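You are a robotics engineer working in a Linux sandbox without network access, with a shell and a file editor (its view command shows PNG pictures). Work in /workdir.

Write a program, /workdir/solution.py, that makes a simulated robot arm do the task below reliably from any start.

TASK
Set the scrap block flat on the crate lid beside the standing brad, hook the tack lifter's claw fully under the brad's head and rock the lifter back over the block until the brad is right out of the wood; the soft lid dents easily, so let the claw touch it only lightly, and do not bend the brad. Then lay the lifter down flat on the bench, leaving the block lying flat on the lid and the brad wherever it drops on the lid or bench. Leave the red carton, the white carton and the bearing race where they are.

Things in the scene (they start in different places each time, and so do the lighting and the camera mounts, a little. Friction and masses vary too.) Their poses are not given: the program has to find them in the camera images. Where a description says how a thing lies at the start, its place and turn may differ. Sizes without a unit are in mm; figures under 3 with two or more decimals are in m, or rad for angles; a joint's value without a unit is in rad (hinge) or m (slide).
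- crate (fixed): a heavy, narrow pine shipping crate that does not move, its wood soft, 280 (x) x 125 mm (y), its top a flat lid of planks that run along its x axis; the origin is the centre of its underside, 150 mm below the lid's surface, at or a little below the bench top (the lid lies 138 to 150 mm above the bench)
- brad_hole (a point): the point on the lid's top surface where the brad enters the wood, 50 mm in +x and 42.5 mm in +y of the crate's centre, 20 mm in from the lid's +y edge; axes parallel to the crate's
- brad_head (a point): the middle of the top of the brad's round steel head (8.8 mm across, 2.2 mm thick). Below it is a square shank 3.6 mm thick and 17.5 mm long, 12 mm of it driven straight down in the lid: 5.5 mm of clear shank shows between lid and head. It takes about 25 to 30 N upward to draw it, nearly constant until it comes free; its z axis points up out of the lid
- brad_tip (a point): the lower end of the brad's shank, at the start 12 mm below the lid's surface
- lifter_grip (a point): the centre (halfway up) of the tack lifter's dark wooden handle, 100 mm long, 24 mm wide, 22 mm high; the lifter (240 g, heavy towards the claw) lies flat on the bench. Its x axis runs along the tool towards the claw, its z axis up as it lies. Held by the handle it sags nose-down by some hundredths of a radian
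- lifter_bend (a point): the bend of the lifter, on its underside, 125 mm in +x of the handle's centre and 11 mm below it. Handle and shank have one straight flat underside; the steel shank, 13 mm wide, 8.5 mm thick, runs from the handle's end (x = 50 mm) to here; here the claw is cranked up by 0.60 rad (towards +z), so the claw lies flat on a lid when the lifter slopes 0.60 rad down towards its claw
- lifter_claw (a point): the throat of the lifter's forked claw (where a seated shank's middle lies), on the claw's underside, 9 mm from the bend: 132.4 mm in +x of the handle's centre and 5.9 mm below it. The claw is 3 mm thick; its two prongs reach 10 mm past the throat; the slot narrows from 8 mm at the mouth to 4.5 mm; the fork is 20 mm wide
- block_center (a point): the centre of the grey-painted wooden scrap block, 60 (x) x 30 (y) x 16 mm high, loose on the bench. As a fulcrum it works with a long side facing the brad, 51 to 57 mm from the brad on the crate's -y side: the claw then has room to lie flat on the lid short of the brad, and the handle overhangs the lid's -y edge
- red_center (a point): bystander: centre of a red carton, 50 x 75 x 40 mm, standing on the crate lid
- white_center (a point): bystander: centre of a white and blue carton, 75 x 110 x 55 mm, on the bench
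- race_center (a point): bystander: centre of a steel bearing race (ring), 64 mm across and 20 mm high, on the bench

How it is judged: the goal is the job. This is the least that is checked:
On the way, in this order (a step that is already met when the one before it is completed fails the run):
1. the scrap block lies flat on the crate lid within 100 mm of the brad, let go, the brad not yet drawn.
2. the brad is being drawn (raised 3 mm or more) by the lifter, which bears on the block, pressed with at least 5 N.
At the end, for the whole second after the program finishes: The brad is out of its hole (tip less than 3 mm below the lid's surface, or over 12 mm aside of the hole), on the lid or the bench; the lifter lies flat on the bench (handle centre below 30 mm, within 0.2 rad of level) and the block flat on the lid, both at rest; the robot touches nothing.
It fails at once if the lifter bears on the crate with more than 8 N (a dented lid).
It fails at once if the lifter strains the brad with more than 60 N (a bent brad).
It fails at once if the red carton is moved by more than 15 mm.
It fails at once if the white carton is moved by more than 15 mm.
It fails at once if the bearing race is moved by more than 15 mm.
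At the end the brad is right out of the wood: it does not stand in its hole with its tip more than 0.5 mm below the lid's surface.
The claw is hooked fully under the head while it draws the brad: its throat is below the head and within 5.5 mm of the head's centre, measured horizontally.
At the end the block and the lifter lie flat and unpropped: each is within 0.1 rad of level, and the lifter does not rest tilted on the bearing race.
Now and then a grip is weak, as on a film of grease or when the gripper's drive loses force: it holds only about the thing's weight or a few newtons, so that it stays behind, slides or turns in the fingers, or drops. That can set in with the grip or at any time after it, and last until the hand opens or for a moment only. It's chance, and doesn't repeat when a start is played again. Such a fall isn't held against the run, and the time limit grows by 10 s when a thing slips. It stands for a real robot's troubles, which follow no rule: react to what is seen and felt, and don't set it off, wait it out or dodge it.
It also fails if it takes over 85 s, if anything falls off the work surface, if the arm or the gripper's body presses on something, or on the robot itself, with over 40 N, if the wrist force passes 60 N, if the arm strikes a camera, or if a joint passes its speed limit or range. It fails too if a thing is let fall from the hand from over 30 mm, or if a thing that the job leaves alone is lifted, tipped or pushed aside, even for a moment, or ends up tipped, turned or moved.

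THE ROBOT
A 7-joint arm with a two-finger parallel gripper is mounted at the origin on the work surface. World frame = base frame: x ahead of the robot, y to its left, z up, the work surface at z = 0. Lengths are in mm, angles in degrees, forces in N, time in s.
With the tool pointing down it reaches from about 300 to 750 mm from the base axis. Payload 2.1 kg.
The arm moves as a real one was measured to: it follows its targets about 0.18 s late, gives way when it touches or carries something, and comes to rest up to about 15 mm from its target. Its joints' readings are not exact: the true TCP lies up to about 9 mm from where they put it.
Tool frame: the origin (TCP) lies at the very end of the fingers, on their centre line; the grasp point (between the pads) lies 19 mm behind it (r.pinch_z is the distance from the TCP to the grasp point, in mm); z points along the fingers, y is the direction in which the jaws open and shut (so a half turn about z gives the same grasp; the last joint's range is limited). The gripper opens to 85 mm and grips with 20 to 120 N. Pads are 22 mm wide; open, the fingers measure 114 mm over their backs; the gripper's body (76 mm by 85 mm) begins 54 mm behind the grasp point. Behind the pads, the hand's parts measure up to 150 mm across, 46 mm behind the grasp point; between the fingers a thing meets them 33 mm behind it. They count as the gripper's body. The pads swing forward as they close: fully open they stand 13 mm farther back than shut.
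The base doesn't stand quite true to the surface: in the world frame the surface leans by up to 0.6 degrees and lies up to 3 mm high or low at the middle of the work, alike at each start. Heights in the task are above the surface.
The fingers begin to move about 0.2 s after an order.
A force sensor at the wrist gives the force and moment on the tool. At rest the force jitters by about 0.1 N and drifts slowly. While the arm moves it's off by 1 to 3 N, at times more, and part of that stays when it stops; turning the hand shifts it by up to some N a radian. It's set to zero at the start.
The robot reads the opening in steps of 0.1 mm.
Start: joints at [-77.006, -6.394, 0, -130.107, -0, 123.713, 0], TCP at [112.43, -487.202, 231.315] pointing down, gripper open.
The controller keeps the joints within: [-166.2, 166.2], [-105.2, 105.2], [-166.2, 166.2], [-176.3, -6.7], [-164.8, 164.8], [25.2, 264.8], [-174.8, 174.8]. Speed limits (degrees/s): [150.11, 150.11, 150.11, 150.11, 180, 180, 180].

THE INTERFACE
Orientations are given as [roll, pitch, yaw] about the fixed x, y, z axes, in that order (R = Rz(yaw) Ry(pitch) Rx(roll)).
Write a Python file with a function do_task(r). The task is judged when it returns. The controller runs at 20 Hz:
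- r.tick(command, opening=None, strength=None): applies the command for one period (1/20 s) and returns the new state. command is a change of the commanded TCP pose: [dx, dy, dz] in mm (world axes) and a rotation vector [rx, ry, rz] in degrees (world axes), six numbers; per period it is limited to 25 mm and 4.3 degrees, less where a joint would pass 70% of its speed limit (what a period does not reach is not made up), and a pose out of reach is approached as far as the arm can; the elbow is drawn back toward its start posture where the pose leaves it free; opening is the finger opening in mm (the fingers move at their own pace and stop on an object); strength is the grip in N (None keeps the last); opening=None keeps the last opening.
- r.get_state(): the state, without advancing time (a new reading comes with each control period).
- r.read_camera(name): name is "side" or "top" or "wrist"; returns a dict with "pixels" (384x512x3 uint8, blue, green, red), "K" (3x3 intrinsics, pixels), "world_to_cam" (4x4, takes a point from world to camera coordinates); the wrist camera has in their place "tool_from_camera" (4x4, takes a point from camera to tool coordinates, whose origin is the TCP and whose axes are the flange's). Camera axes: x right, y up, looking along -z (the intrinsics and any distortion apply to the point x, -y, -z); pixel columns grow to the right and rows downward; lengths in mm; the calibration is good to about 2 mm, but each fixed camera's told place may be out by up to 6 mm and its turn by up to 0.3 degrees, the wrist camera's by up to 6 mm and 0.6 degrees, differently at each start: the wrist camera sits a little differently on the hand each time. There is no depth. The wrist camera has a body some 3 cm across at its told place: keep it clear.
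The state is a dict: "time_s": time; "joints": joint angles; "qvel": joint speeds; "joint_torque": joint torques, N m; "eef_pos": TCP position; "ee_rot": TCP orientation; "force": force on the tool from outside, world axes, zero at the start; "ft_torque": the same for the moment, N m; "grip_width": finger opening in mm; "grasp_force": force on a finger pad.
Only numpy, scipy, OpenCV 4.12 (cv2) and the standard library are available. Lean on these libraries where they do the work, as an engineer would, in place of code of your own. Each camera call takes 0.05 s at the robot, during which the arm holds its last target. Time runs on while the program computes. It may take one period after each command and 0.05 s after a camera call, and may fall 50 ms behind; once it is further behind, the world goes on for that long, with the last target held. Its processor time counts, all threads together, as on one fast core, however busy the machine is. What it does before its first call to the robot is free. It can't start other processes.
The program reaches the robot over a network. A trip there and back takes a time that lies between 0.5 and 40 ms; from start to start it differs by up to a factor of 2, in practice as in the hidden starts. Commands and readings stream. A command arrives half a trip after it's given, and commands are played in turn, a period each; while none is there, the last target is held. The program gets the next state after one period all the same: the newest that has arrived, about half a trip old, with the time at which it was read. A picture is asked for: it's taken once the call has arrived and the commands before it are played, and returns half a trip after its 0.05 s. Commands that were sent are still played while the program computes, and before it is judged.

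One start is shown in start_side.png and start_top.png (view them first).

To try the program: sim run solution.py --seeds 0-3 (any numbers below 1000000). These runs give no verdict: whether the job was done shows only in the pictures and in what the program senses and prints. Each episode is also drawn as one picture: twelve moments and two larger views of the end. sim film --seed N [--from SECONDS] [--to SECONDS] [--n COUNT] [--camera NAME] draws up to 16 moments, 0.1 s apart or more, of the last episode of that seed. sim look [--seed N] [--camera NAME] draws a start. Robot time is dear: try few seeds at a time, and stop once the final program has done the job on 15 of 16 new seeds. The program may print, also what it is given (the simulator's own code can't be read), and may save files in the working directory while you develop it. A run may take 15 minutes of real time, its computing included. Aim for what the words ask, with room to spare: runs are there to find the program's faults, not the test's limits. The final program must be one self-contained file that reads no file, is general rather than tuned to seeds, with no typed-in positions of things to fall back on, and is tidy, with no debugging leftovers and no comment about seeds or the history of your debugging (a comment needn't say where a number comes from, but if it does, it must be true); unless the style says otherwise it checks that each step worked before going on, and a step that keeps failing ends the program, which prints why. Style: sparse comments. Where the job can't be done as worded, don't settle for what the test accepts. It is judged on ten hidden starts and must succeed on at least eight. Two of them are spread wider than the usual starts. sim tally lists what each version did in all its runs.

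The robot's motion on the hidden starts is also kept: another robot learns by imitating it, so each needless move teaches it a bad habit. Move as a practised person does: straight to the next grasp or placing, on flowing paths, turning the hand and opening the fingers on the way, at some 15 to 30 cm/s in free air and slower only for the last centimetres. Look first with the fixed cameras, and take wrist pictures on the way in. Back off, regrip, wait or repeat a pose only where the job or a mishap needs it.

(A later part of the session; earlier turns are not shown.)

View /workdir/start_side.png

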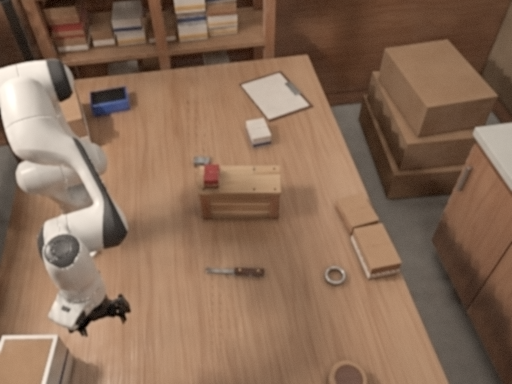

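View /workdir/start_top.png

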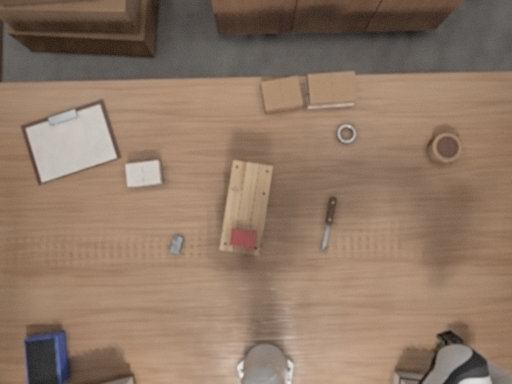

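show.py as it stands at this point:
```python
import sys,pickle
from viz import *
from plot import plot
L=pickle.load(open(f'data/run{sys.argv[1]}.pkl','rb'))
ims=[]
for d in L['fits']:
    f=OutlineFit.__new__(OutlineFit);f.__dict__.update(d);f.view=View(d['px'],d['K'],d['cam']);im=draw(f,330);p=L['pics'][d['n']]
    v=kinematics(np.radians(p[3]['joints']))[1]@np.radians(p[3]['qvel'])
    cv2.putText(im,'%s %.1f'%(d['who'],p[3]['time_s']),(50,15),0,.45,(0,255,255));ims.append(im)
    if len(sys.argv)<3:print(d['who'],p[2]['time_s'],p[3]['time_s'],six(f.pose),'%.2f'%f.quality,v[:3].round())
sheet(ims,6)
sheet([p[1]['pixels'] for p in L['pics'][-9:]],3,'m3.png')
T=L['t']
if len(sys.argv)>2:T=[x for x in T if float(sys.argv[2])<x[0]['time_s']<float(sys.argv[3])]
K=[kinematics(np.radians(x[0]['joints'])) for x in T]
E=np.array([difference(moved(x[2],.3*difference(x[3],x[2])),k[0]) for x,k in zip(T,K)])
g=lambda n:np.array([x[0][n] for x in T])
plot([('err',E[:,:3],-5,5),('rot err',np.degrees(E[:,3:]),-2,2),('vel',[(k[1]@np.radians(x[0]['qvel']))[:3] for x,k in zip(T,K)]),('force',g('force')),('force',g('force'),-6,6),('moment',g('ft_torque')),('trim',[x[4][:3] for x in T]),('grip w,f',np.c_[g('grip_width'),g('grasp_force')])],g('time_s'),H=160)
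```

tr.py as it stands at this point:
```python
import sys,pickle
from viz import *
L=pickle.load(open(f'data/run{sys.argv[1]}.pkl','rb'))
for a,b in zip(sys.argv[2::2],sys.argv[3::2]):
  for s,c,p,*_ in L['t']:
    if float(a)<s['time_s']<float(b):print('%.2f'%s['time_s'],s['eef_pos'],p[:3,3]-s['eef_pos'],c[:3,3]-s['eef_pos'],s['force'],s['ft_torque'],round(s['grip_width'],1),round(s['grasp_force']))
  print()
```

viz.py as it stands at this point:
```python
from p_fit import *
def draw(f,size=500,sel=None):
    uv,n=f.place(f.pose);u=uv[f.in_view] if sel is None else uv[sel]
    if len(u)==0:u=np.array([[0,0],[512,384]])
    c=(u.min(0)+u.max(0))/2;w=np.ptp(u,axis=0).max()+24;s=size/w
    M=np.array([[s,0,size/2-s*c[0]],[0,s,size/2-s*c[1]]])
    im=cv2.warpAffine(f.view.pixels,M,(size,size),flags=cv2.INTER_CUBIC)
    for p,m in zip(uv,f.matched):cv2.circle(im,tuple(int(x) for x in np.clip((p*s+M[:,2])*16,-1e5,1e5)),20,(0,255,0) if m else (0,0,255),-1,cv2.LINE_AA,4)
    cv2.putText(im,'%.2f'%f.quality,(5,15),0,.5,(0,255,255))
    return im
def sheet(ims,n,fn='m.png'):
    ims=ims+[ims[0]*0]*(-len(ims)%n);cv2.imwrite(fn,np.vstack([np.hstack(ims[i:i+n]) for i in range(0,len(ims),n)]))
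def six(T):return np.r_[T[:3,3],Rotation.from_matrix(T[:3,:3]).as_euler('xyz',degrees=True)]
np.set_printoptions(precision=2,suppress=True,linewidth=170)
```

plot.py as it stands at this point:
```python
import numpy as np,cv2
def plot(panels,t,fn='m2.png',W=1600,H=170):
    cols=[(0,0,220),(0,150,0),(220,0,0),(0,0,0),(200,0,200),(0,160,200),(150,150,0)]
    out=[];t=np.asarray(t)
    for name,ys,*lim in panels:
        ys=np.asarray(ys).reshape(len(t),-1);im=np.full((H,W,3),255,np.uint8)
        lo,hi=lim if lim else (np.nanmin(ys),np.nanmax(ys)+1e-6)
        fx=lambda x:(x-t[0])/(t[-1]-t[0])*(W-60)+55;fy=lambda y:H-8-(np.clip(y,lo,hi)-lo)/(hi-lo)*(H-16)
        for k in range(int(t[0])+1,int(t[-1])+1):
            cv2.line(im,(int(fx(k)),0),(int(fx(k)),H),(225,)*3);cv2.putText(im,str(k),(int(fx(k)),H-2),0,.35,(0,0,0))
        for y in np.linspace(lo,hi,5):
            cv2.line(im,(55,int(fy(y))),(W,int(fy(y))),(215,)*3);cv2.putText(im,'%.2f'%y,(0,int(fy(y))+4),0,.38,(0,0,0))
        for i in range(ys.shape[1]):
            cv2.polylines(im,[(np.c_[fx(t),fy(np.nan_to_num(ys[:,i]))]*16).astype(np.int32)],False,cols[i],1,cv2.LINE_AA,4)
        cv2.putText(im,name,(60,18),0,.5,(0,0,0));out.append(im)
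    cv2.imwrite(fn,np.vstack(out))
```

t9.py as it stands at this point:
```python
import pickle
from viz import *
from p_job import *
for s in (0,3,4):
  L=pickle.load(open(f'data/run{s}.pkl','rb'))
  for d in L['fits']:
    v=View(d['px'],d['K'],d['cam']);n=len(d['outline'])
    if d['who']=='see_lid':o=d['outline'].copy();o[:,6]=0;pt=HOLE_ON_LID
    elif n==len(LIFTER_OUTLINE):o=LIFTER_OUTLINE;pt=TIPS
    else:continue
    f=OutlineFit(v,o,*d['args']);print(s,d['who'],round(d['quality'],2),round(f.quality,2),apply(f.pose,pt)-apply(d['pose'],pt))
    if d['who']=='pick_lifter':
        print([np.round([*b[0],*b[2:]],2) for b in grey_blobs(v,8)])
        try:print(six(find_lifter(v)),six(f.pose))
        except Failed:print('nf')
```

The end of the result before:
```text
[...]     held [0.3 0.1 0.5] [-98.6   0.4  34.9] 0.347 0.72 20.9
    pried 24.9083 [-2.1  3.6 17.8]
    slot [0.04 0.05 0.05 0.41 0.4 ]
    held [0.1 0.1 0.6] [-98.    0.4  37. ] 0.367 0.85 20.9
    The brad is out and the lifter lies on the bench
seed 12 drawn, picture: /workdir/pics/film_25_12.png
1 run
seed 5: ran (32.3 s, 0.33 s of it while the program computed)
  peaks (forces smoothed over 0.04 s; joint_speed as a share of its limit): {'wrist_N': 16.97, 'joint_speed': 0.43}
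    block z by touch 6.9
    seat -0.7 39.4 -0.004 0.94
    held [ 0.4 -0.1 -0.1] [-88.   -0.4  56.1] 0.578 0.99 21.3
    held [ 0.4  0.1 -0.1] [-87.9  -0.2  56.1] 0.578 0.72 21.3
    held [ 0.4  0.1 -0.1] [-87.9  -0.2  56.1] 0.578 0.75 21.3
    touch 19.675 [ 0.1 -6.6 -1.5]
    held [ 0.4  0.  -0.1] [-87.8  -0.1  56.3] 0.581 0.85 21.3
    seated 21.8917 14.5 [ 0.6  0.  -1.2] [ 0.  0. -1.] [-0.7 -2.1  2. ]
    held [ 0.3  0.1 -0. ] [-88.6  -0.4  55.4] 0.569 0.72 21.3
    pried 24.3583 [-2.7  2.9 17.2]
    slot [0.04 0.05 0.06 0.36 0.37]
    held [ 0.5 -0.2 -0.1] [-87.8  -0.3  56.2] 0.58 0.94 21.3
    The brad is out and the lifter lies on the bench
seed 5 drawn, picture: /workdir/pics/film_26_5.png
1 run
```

```bash
cd /workdir; python3 show.py 5 | head -9; cp m2.png m4.png; python3 show.py 1 | head -10; python3 tr.py 1 5.2 6.6
```

View /workdir/m4.png

View /workdir/m.png

```text
calibrate_mount 4.65 4.7167 [-4.77 -0.51  1.82  0.09  0.07  0.22] 1.00 [  -3.   13. -230.]
see_block 4.65 4.7167 [337.89 337.63  10.51   0.06  -0.04 -17.89] 0.90 [  -3.   13. -230.]
see_block 5.075 5.1417 [336.89 338.18  10.72   0.03  -0.01 -17.97] 0.94 [-17.  -2. -84.]
see_lid 8.6917 8.7583 [523.99  51.36 149.71   0.01  -0.08  -5.8 ] 0.49 [ 35. -54. -71.]
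place_block 8.6917 8.7583 [565.57  43.47 198.88  -0.11   0.55  -6.46] 0.75 [ 35. -54. -71.]
see_lid 8.9583 9.025 [523.85  52.09 149.81  -0.04  -0.04  -5.81] 0.54 [  4.  -5. -55.]
place_block 8.9583 9.025 [572.52  36.92 184.04  -0.04  -0.03  -6.5 ] 0.81 [  4.  -5. -55.]
see_lid 10.425 10.4917 [523.55  52.06 149.27   0.    -0.11  -5.54] 0.63 [-0.  4. -0.]
see_seat 10.425 10.4917 [572.7   35.35 157.33   0.     0.    -5.77] 0.94 [-0.  4. -0.]
calibrate_mount 4.8667 4.9333 [ 1.78  5.02 -1.77 -0.14  0.15 -0.14] 1.00 [  -7.   15. -231.]
see_block 4.8667 4.9333 [344.67 362.21  10.52  -0.    -0.02   5.56] 0.97 [  -7.   15. -231.]
see_block 5.3417 5.4083 [343.56 362.66  11.16   0.02  -0.07   5.66] 0.99 [ 10. -17. -69.]
see_lid 8.6583 8.725 [572.97 244.46 147.56   0.02  -0.    13.7 ] 0.57 [ 48. -31. -75.]
place_block 8.6583 8.725 [607.85 255.12 197.59  -0.04   0.47  12.78] 0.86 [ 48. -31. -75.]
see_lid 9.125 9.1917 [572.13 245.02 146.34   0.17  -0.19  13.65] 0.65 [ 12. -14. -41.]
place_block 9.125 9.1917 [616.94 249.92 174.65  -0.03  -0.13  13.05] 0.81 [ 12. -14. -41.]
see_lid 11.1917 11.2583 [571.99 245.69 146.17   0.06  -0.    13.47] 0.55 [-1. -1. -1.]
see_seat 11.1917 11.2583 [624.69 245.89 154.2    0.01  -0.02  13.55] 0.97 [-1. -1. -1.]
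see_lifter_on_bench 13.7083 13.775 [ 538.83 -265.03   13.92   -0.04   -0.04  161.7 ] 0.95 [ -27. -103. -136.]
5.24 [334.62 370.73  55.86] [-0.44 -4.11 -1.92] [  1.07  -1.48 -18.67] [ 0.38  1.11 -0.63] [ 0.02 -0.07  0.  ] 81.6 0
5.29 [335.15 369.7   51.24] [-0.11 -3.45 -1.26] [  3.96   1.11 -15.6 ] [-0.51 -0.46 -0.42] [ 0.   -0.05 -0.  ] 75.3 0
5.34 [335.21 368.71  46.78] [ 0.88 -2.9  -0.36] [  7.66   2.34 -13.05] [-0.56 -0.49 -0.32] [-0.01 -0.03 -0.  ] 74.1 0
5.46 [336.09 366.7   38.5 ] [ 2.49 -1.93  1.76] [  9.52   3.5  -10.33] [ 0.08 -0.17 -0.4 ] [-0.01 -0.05 -0.  ] 74.1 0
5.51 [336.64 365.95  36.07] [ 3.23 -1.72  1.35] [ 10.56   3.94 -10.91] [ 0.08 -0.01 -0.02] [ 0.01 -0.03  0.  ] 74.1 0
5.56 [337.43 365.18  34.03] [ 3.62 -1.45  0.53] [ 10.91   4.41 -12.4 ] [ 0.79 -0.07  0.42] [-0.   -0.03 -0.  ] 74.1 0
5.61 [338.47 364.45  32.01] [ 3.59 -1.14 -0.33] [ 10.28   5.06 -13.67] [-0.24  0.42  0.  ] [ 0.01 -0.03 -0.  ] 74.1 0
5.66 [339.64 363.83  29.85] [ 3.23 -0.86 -1.08] [  9.05   5.87 -14.72] [ 0.2  -0.06  0.06] [ 0.01 -0.04 -0.  ] 74.1 0
5.71 [340.73 363.35  27.43] [ 2.73 -0.63 -1.6 ] [  7.87   6.35 -15.47] [-0.34 -0.15 -0.55] [ 0.   -0.05 -0.  ] 74.1 0
5.76 [341.68 362.96  24.71] [ 2.17 -0.41 -1.85] [  7.31   6.78 -15.19] [-0.16  0.33  0.  ] [ 0.   -0.05  0.  ] 74.1 0
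5.81 [342.35 362.7   21.72] [ 1.68 -0.22 -1.86] [  6.87   7.07 -14.24] [-0.15 -0.23 -0.07] [ 0.   -0.05 -0.  ] 74.1 0
5.86 [342.76 362.56  18.6 ] [ 1.3  -0.1  -1.65] [  6.92   7.13 -12.61] [ 0.27 -0.21  0.16] [ 0.   -0.05  0.  ] 74.1 0
5.91 [342.97 362.57  15.54] [ 1.02 -0.08 -1.27] [  7.1    6.89 -10.59] [-0.47  0.54 -0.47] [ 0.01 -0.04 -0.  ] 74.1 0
5.96 [343.05 362.66  12.71] [ 0.81 -0.12 -0.79] [ 7.06  6.53 -8.43] [-0.5  -0.08 -0.63] [ 0.01 -0.04  0.  ] 74.1 0
6.01 [343.09 362.79  10.24] [ 0.67 -0.21 -0.28] [ 7.13  5.94 -6.24] [-0.23 -0.    0.04] [ 0.01 -0.03  0.01] 74.1 0
6.06 [343.15 362.86   8.22] [ 0.52 -0.25  0.21] [ 6.75  4.53 -4.2 ] [ 0.24 -0.34  0.26] [ 0.01 -0.04 -0.  ] 74.1 0
6.11 [343.21 362.89   6.72] [ 0.41 -0.25  0.62] [ 5.72  3.18 -2.25] [ 0.05  0.54 -0.2 ] [ 0.02 -0.05  0.  ] 74.1 0
6.16 [343.21 362.79   5.73] [ 0.37 -0.14  0.92] [3.06 1.58 1.07] [ 0.16  0.17 -0.47] [ 0.01 -0.02 -0.  ] 74.1 0
6.21 [343.28 362.53   5.25] [0.29 0.13 1.04] [1.21 0.24 4.01] [-0.24  0.3  -0.11] [ 0.01 -0.02  0.  ] 74.1 0
6.26 [343.48 362.27   5.18] [0.08 0.39 0.98] [0.05 0.37 5.11] [0.07 0.41 0.44] [ 0.03 -0.04 -0.  ] 70.5 0
6.31 [343.68 362.04   5.14] [-0.12  0.62  1.02] [-0.47  1.44  5.88] [-0.06  0.09 -0.03] [ 0.02 -0.03  0.  ] 63.5 0
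6.36 [343.94 362.11   5.69] [-0.38  0.55  0.47] [-0.9   1.72  5.56] [-0.59  0.19  0.43] [ 0.13 -0.12  0.  ] 58.8 45
6.41 [344.3  362.52   6.6 ] [-0.74  0.14 -0.44] [-0.07  2.58  0.07] [0.11 0.24 0.42] [-0.01 -0.04  0.  ] 58.8 45
6.46 [344.29 362.58   6.71] [-0.73  0.08 -0.55] [-0.21  0.56  4.82] [0.2  0.21 0.14] [ 0.04 -0.07 -0.  ] 58.8 45
6.51 [344.16 362.38   6.37] [-0.6   0.28 -0.21] [-0.89 -0.91 11.87] [ 0.18 -0.28 -0.63] [-0.01 -0.03 -0.  ] 58.8 45
6.56 [344.04 362.26   6.12] [-0.49  0.39  0.59] [-1.59 -1.82 19.51] [-0.14 -0.02 -0.6 ] [-0.02 -0.03  0.  ] 58.8 45
```

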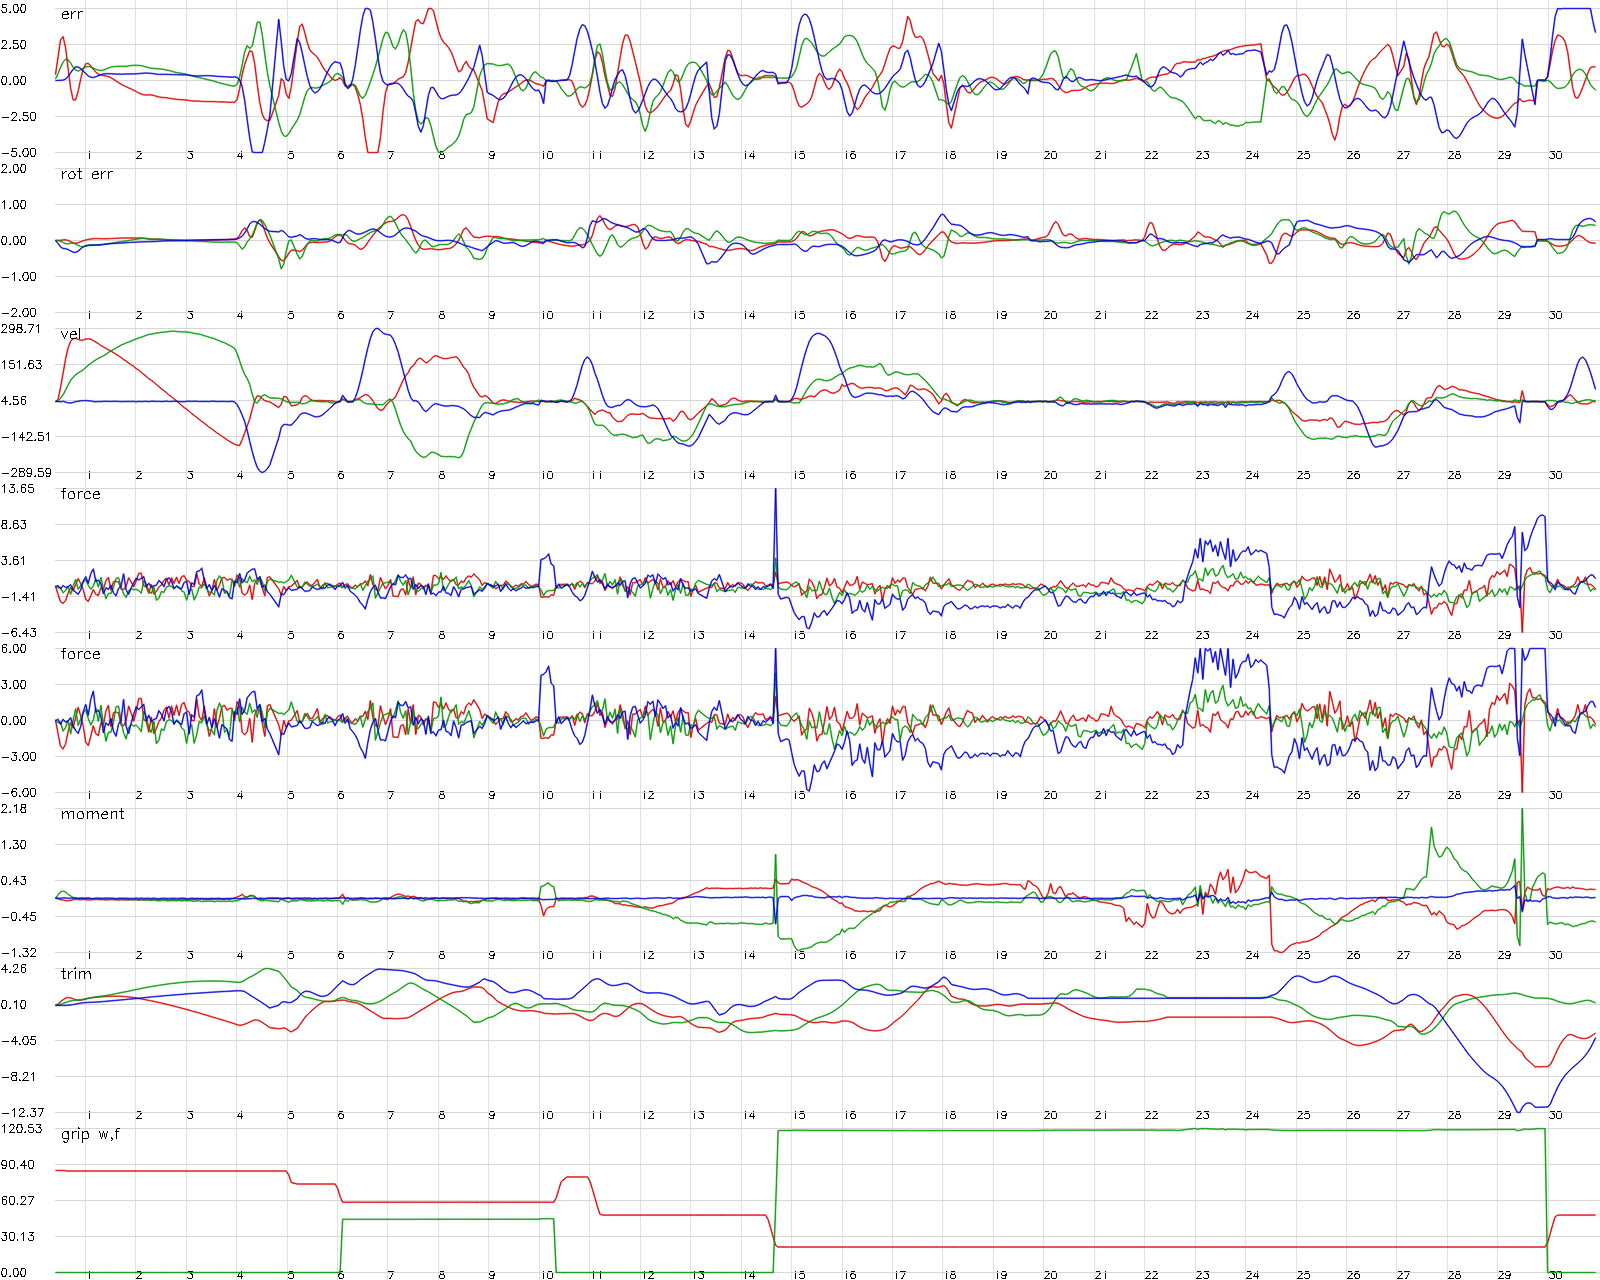

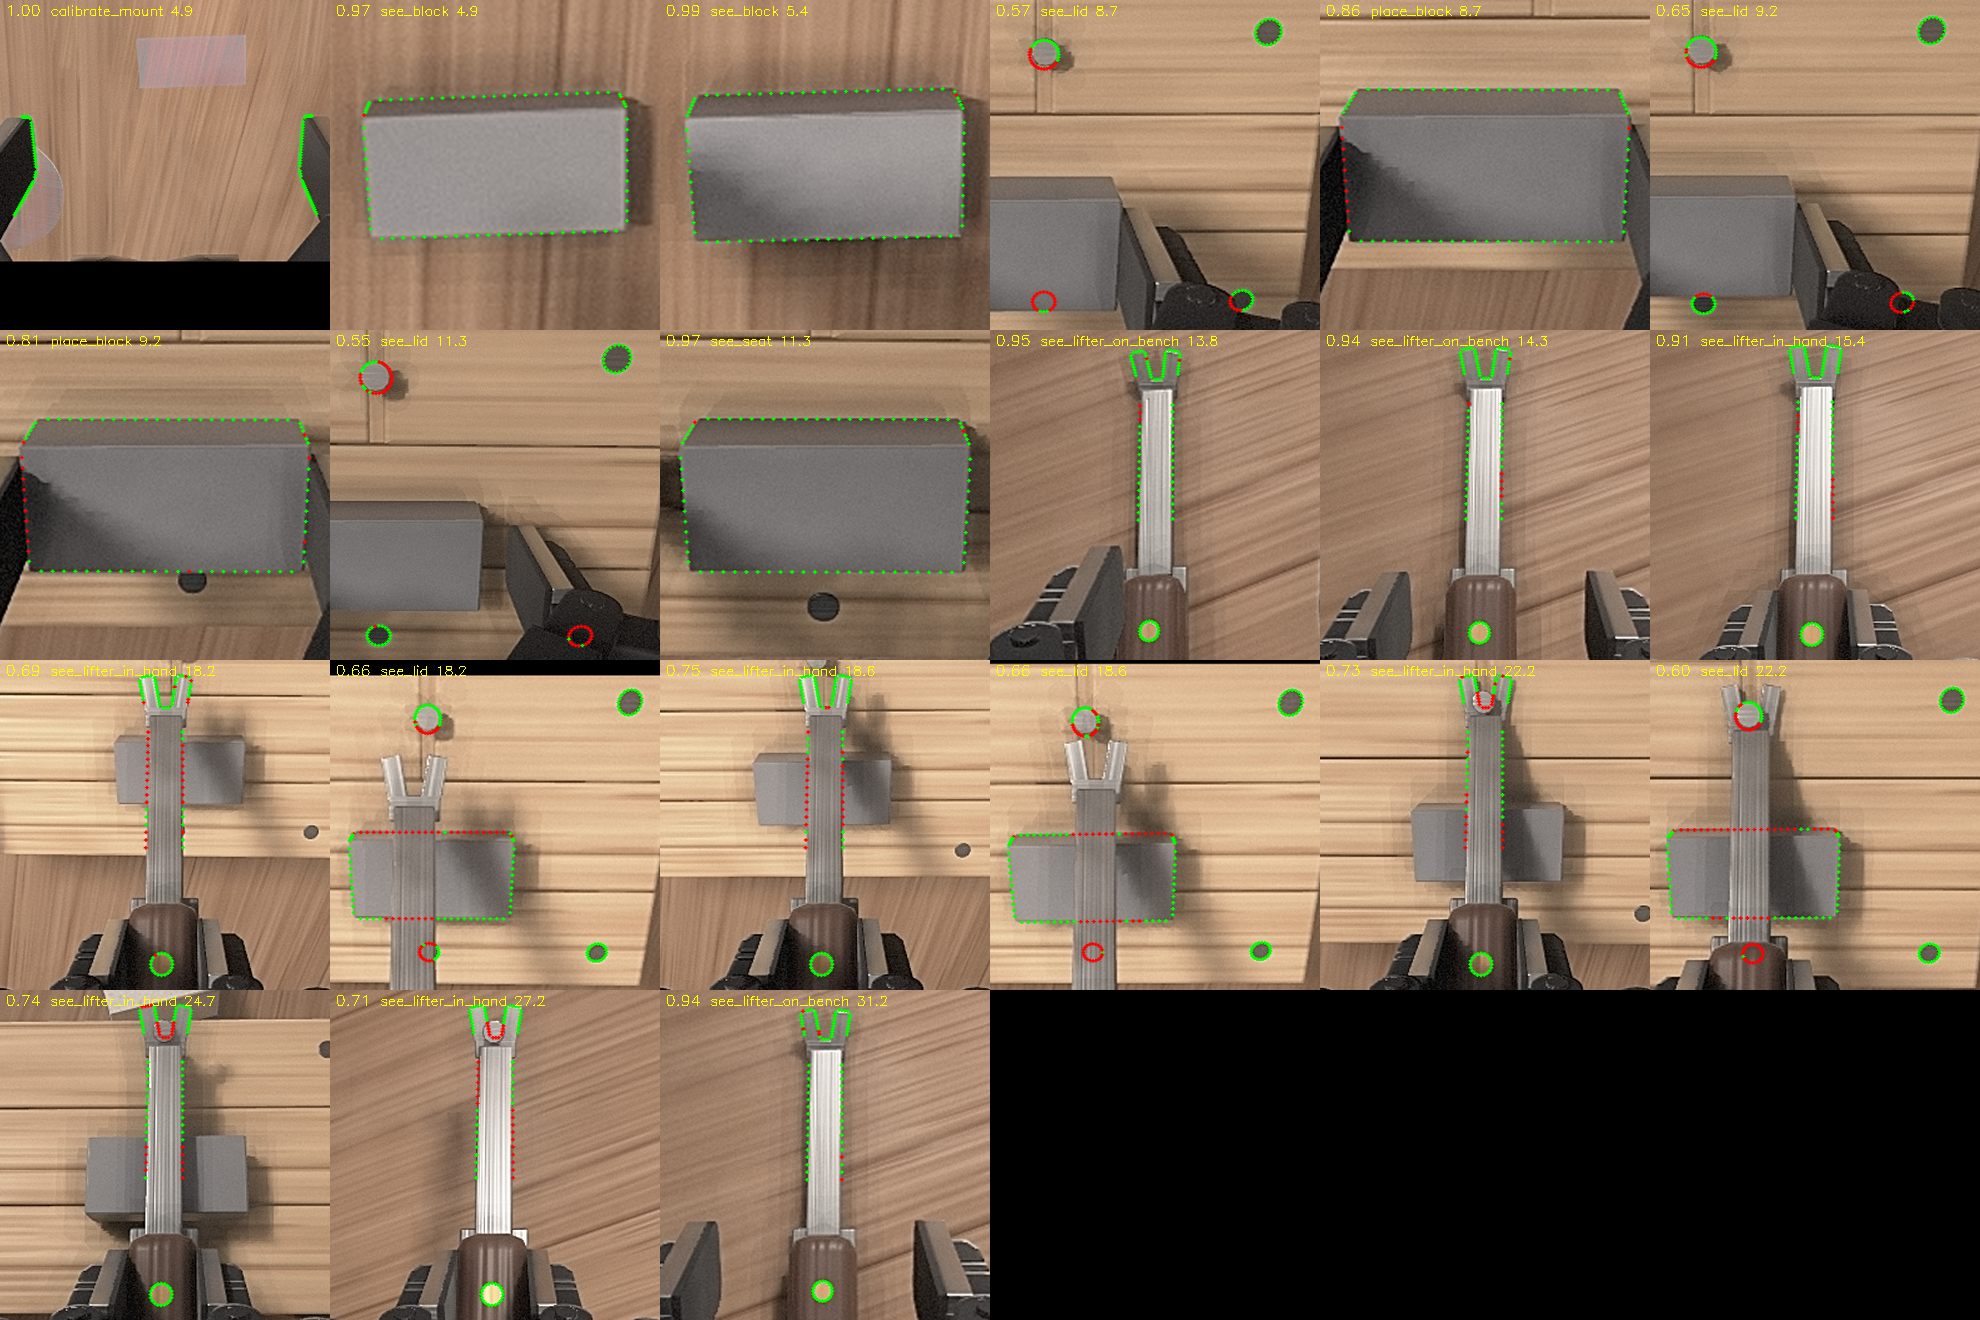

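```bash
cd /workdir; python3 tr.py 1 10.1 11.1; sim film --seed 5 --from 26.8 --to 29.9 --n 16 --camera wrist; cat > ends.py <<'E'
import sys,pickle
from viz import *
from plot import plot
ims=[];P=[]
for s in sys.argv[1:]:
    L=pickle.load(open(f'data/run{s}.pkl','rb'));w=[p[1]['pixels'] for p in L['pics'] if p[0]=='wrist']
    im=np.hstack([w[k][:300,176:336] for k in (-4,-3,-1)]).copy();cv2.putText(im,s,(4,16),0,.6,(0,255,255),2);ims.append(im)
    t=np.array([x[0]['time_s'] for x in L['t']]);F=np.array([x[0]['force'] for x in L['t']]);g=np.arange(4,38,.025)
    P.append((s,np.c_[[np.interp(g,t,F[:,i],right=0) for i in range(3)]].T,-6,14))
sheet(ims,4);plot(P,g,H=130 if len(P)<10 else 100)
E
python3 ends.py 1 4 5 8 12
```

View /workdir/m.png

View /workdir/m2.png

```text
10.14 [624.41 244.57 149.76] [-0.7   0.18 -0.77] [-0.61  0.69 -5.41] [ 0.31 -0.24  0.07] [ 0.   -0.03  0.01] 59.7 10
10.19 [624.34 244.56 149.18] [-0.64  0.2  -0.79] [-0.54  0.79 -5.57] [0.14 0.32 0.25] [ 0.   -0.04 -0.  ] 59.7 10
10.24 [624.32 244.56 148.65] [-0.61  0.2  -0.86] [-0.53  0.84 -5.75] [-0.34  0.05  1.24] [0.01 0.08 0.01] 59.7 11
10.29 [624.29 244.55 148.35] [-0.59  0.21 -1.16] [-0.56  1.03 -6.57] [ 0.06 -0.29  1.13] [-0.01  0.05  0.  ] 59.8 10
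10.34 [624.28 244.55 148.16] [-0.58  0.21 -1.58] [-0.57  0.93 -7.58] [-0.04 -0.14  1.14] [-0.    0.04  0.  ] 59.8 10
10.39 [624.27 244.55 147.95] [-0.57  0.21 -1.96] [-0.68  1.12 -8.56] [-0.15 -0.09  1.18] [-0.01  0.02  0.01] 59.8 10
10.44 [624.27 244.56 147.58] [-0.57  0.2  -2.2 ] [-0.65  0.92 -9.28] [-0.08 -0.09  1.67] [-0. -0.  0.] 59.8 10
10.49 [624.28 244.57 147.  ] [-0.58  0.18 -2.21] [-0.74  1.03 -9.62] [ 0.21 -0.14  1.18] [-0.01 -0.02  0.  ] 59.8 10
10.54 [624.29 244.59 146.19] [-0.59  0.17 -2.  ] [-0.86  1.05 -9.53] [-0.09 -0.15  0.95] [ 0.   -0.04  0.  ] 59.8 10
10.59 [624.31 244.6  145.2 ] [-0.6   0.16 -1.61] [-0.94  0.98 -9.17] [0.34 0.07 1.03] [ 0.   -0.05  0.  ] 59.8 10
10.64 [624.31 244.62 144.12] [-0.61  0.14 -1.13] [-1.09  1.03 -8.63] [ 0.16 -0.26  0.8 ] [ 0.01 -0.05  0.  ] 59.8 10
10.69 [624.32 244.63 143.03] [-0.62  0.13 -0.64] [-1.2   0.96 -7.82] [ 0.04 -0.34  1.03] [ 0.01 -0.06  0.01] 59.8 10
10.74 [624.73 244.8  142.58] [-1.02 -0.04 -0.79] [-1.92  0.85 -7.88] [0.06 0.08 1.34] [ 0.01 -0.05  0.  ] 59.9 5
10.79 [624.95 244.89 142.53] [-1.25 -0.13 -1.34] [-3.08  0.56 -9.96] [0.02 0.19 2.64] [ 0.   -0.1   0.01] 59.9 6
10.84 [625.01 244.91 142.49] [-1.3  -0.15 -1.9 ] [ -3.17   0.21 -11.16] [-0.22 -0.09  3.4 ] [-0.01 -0.05  0.01] 59.9 6
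10.89 [625.   244.91 142.46] [0.01 0.   0.03] [-1.34  0.39 -4.21] [-0.14 -0.01  3.65] [-0.01 -0.07 -0.  ] 59.9 9
10.94 [625.   244.91 142.46] [0.01 0.   0.03] [-1.15  0.45 -3.31] [-0.18 -0.06  4.16] [-0.01 -0.06  0.01] 59.9 10
10.99 [625.   244.91 142.47] [ 0.01 -0.    0.02] [-1.26  0.3  -2.8 ] [-0.03 -0.13  3.92] [-0.01 -0.07  0.01] 59.8 10
11.04 [625.   244.91 142.48] [0.   0.   0.01] [-1.22  0.24 -2.77] [-0.09 -0.16  3.69] [ 0.   -0.09  0.  ] 59.8 10
11.09 [624.99 244.9  142.41] [0.02 0.01 0.08] [-1.25  0.27 -2.4 ] [-0.29 -0.35  0.19] [-0.01 -0.    0.  ] 63.4 0

picture: /workdir/pics/part_1_5.png
```

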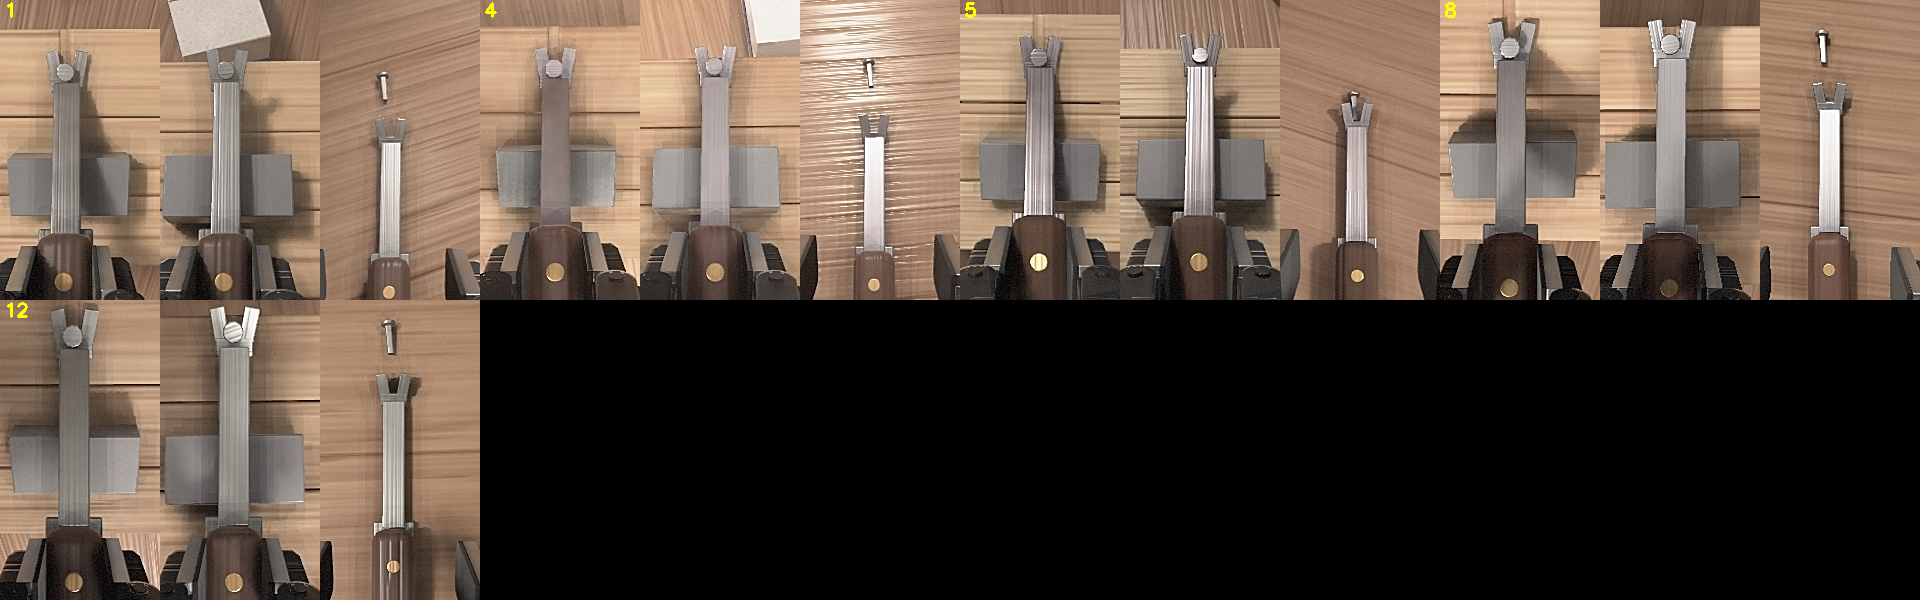

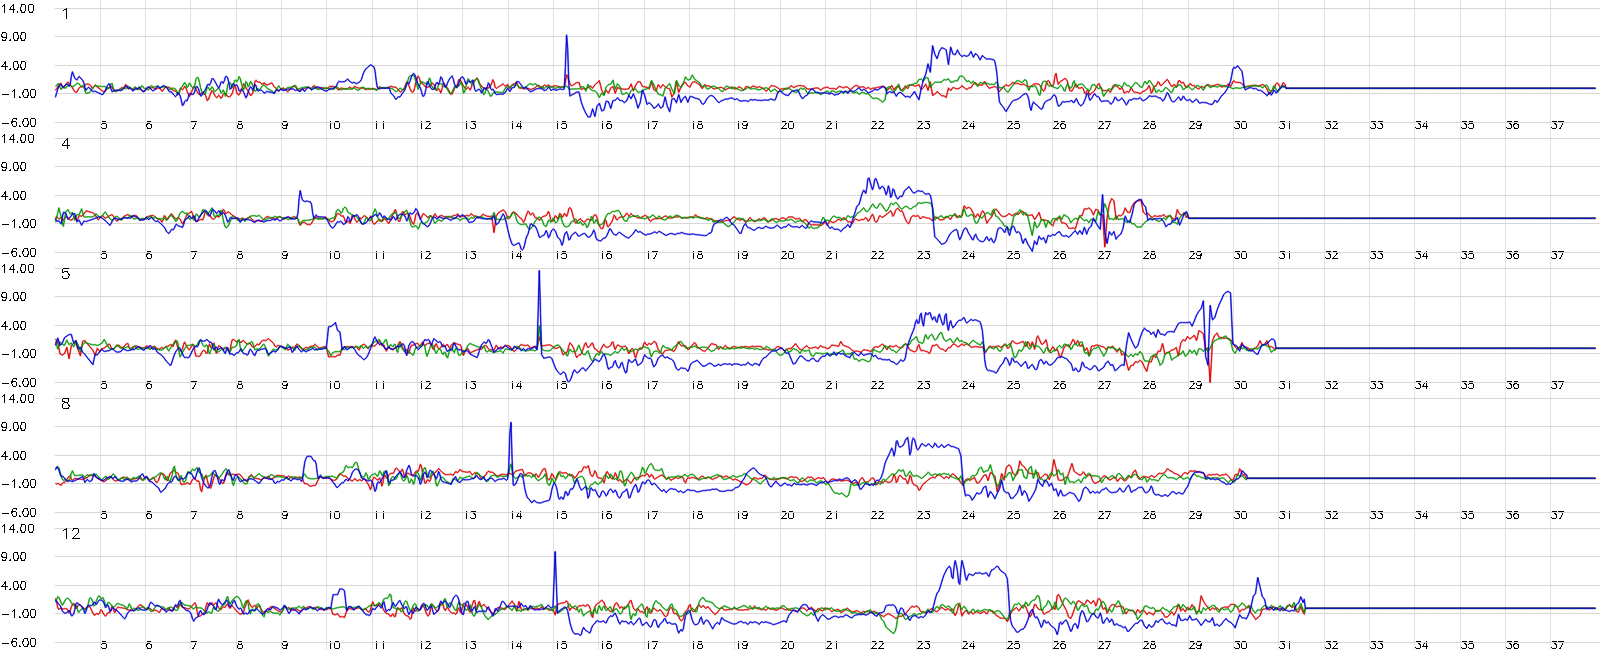

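View /workdir/pics/part_1_5.png

```bash
cd /workdir; python3 tr.py 8 18.6 19.7;python3 tr.py 5 27 27.9; sim film --seed 8 --from 26.2 --to 27.7 --n 12 --camera wrist | sed 's/picture: //' | xargs -I{} cp {} m4.png
```

View /workdir/m4.png

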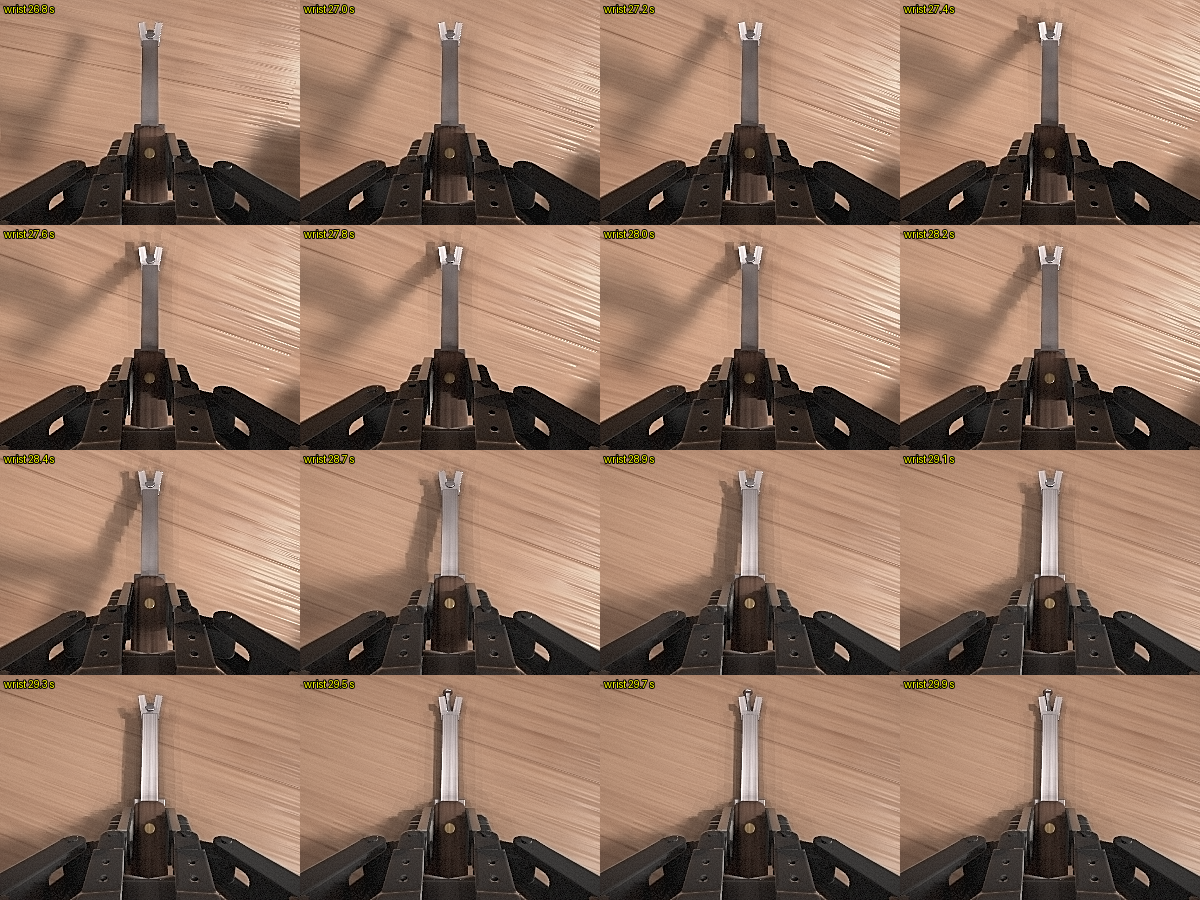

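```text
18.64 [554.87 108.35 223.64] [-0.37 -0.31 -0.57] [-1.53  0.4  -0.85] [ 0.45  0.56 -2.23] [0.74 0.06 0.  ] 20.9 120
18.69 [555.18 107.57 223.08] [-0.69  0.48 -0.36] [-2.73  2.29 -0.32] [ 0.38  0.13 -2.27] [0.72 0.05 0.01] 20.9 120
18.74 [555.31 106.87 222.52] [-0.82  1.17 -0.15] [-3.42  4.22  0.19] [ 0.16 -0.18 -2.32] [0.71 0.05 0.01] 20.9 120
18.79 [555.22 106.48 222.02] [-0.73  1.56 -0.01] [-3.2   5.79  0.48] [ 0.43 -0.18 -2.21] [0.7  0.05 0.01] 20.9 120
18.84 [554.94 106.61 221.6 ] [-0.44  1.43  0.06] [-2.2   5.96  0.49] [ 0.2   0.03 -2.1 ] [0.7  0.05 0.01] 20.9 120
18.89 [554.55 107.23 221.33] [-0.05  0.81 -0.01] [-0.82  4.7   0.32] [ 0.09  0.14 -2.17] [0.7  0.07 0.  ] 20.9 120
18.94 [554.26 108.09 221.22] [ 0.24 -0.05 -0.25] [ 0.54  2.   -0.09] [-0.31  0.48 -2.09] [ 0.71  0.07 -0.  ] 20.9 120
18.99 [554.12 108.74 221.19] [ 0.37 -0.7  -0.57] [ 1.21 -0.2  -0.84] [-0.12  0.29 -1.69] [0.7  0.06 0.  ] 20.9 120
19.04 [554.18 109.01 221.16] [ 0.32 -0.97 -0.9 ] [ 0.79 -0.8  -1.8 ] [-0.3   0.19 -1.58] [ 0.68  0.12 -0.01] 20.9 120
19.09 [554.35 108.86 221.04] [ 0.14 -0.82 -1.13] [ 0.17 -0.38 -2.64] [-0.5   0.4  -1.41] [ 0.76  0.18 -0.01] 20.9 120
19.14 [554.64 108.5  220.83] [-0.15 -0.46 -1.26] [-0.66  0.54 -3.13] [-0.74  0.44 -0.56] [ 0.81  0.25 -0.01] 20.9 120
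19.19 [554.92 108.12 220.6 ] [-0.42 -0.08 -1.38] [-1.44  1.52 -3.68] [-0.91  0.81 -0.09] [ 0.83  0.33 -0.02] 20.9 120
19.24 [554.98 107.96 220.38] [-0.07  0.16  0.21] [-1.85  1.74  1.78] [-1.15  0.73  0.76] [ 0.74  0.43 -0.03] 20.9 120
19.29 [554.91 107.94 220.29] [0.01 0.18 0.31] [-1.82  2.6   2.75] [-1.    0.31  1.23] [ 0.66  0.38 -0.03] 20.9 120
19.34 [554.88 108.01 220.28] [-0.04  0.1   0.24] [-1.69  3.8   3.4 ] [-0.68 -0.06  1.52] [ 0.53  0.29 -0.03] 20.9 120
19.39 [554.84 108.1  220.29] [-0.15  0.08  0.14] [-1.52  4.97  4.11] [ 0.07 -0.15  1.81] [ 0.42  0.04 -0.  ] 20.9 120
19.44 [554.84 108.2  220.35] [-0.32  0.2   0.02] [-1.19  6.21  4.71] [ 0.07 -0.35  1.63] [ 0.36 -0.04  0.01] 20.9 120
19.49 [554.92 108.4  220.5 ] [-0.54  0.39 -0.07] [-1.93  4.82  4.97] [-0.16 -0.62  1.02] [ 0.24  0.09 -0.01] 20.9 120
19.54 [554.89 108.51 220.6 ] [-0.6   0.77  0.  ] [-3.31  3.31  4.63] [-0.01 -1.04  0.7 ] [ 0.18  0.13 -0.02] 20.9 120
19.59 [554.78 108.47 220.58] [-0.55  1.22  0.13] [-5.03  2.83  3.84] [-0.08 -0.66  0.51] [ 0.21  0.04 -0.  ] 20.9 120
19.64 [554.65 108.3  220.48] [-0.46  1.65  0.19] [-6.22  3.4   3.12] [ 0.57 -0.31  0.4 ] [ 0.33 -0.16  0.02] 20.9 120
19.69 [554.52 108.25 220.4 ] [-0.35  1.84  0.09] [-6.71  4.95  2.56] [ 0.27  0.13 -0.18] [ 0.41 -0.13  0.02] 20.9 120

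27.01 [ 401.06 -287.83  115.6 ] [-0.4  -3.02 -0.86] [-11.8   -8.71  -7.07] [ 0.5   0.35 -4.02] [-0.04 -0.05  0.01] 21.3 119
27.12 [ 396.16 -293.86  104.91] [ 0.38 -0.98  1.59] [-9.09 -2.15  0.43] [ 0.21 -1.37 -3.35] [-0.1   0.02 -0.  ] 21.3 119
27.18 [ 393.47 -295.72  102.15] [ 1.34 -0.22  1.09] [-6.02 -0.16  0.61] [-0.17 -0.76 -2.56] [-0.17  0.23  0.02] 21.3 119
27.23 [ 392.21 -296.58   99.87] [ 1.04 -0.07  0.48] [-4.39  0.82  0.42] [ 0.21  0.22 -2.29] [-0.14  0.22  0.02] 21.3 119
27.27 [ 392.11 -296.65   97.73] [-0.28 -0.54 -0.06] [-6.06 -0.39  0.26] [ 0.14  0.08 -2.97] [-0.14  0.22  0.02] 21.3 119
27.32 [ 392.12 -296.43   95.66] [-1.58 -1.26 -0.57] [-5.17 -2.98 -2.22] [ 0.36  0.09 -2.88] [-0.11  0.2   0.01] 21.3 119
27.38 [ 391.4  -296.51   93.63] [-2.02 -1.63 -1.  ] [-3.11 -4.53 -3.65] [-0.27 -0.1  -3.92] [-0.12  0.27  0.01] 21.3 119
27.43 [ 389.92 -297.03   91.72] [-1.4  -1.46 -1.35] [ 0.57 -4.49 -3.95] [-0.62 -0.27 -3.68] [-0.13  0.37  0.  ] 21.3 119
27.48 [ 388.31 -297.8    90.01] [-0.22 -0.88 -1.64] [ 4.6  -3.62 -3.99] [ 0.03 -0.19 -3.19] [-0.17  0.46  0.02] 21.3 119
27.52 [ 387.31 -298.54   88.47] [ 0.86 -0.15 -1.8 ] [11.32 -4.51 -3.11] [-1.18 -0.46 -2.93] [-0.18  0.5   0.01] 21.3 119
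27.57 [ 387.33 -298.98   87.09] [ 1.49  0.5  -1.77] [15.55 -3.78 -2.41] [-0.88 -0.75 -2.99] [-0.17  0.51  0.01] 21.3 119
27.62 [ 388.01 -298.94   85.78] [ 2.03  0.89 -1.49] [19.32 -2.17 -1.5 ] [-2.33 -1.19  0.39] [-0.28  1.12  0.02] 21.3 119
27.68 [ 388.81 -298.81   84.94] [ 3.01  1.4  -1.39] [21.69 -2.06 -1.41] [-3.87 -1.48  2.72] [-0.4   1.72  0.04] 21.3 119
27.73 [ 390.12 -298.7    84.85] [ 3.92  2.09 -1.84] [23.76  0.27 -2.74] [-3.02 -1.09  1.67] [-0.35  1.27  0.02] 21.3 120
27.77 [ 392.47 -298.12   85.17] [ 4.13  2.45 -2.62] [23.59  1.57 -5.42] [-3.   -1.46  0.77] [-0.41  1.12  0.02] 21.3 119
27.82 [ 395.66 -297.35   85.45] [ 3.69  2.7  -3.41] [21.84  1.54 -8.33] [-2.36 -0.97  0.05] [-0.32  1.    0.02] 21.3 120
27.88 [ 398.9  -296.61   85.19] [ 3.24  2.99 -3.83] [ 20.82   1.74 -10.2 ] [-2.46 -1.17  0.42] [-0.36  1.02  0.02] 21.3 119
```

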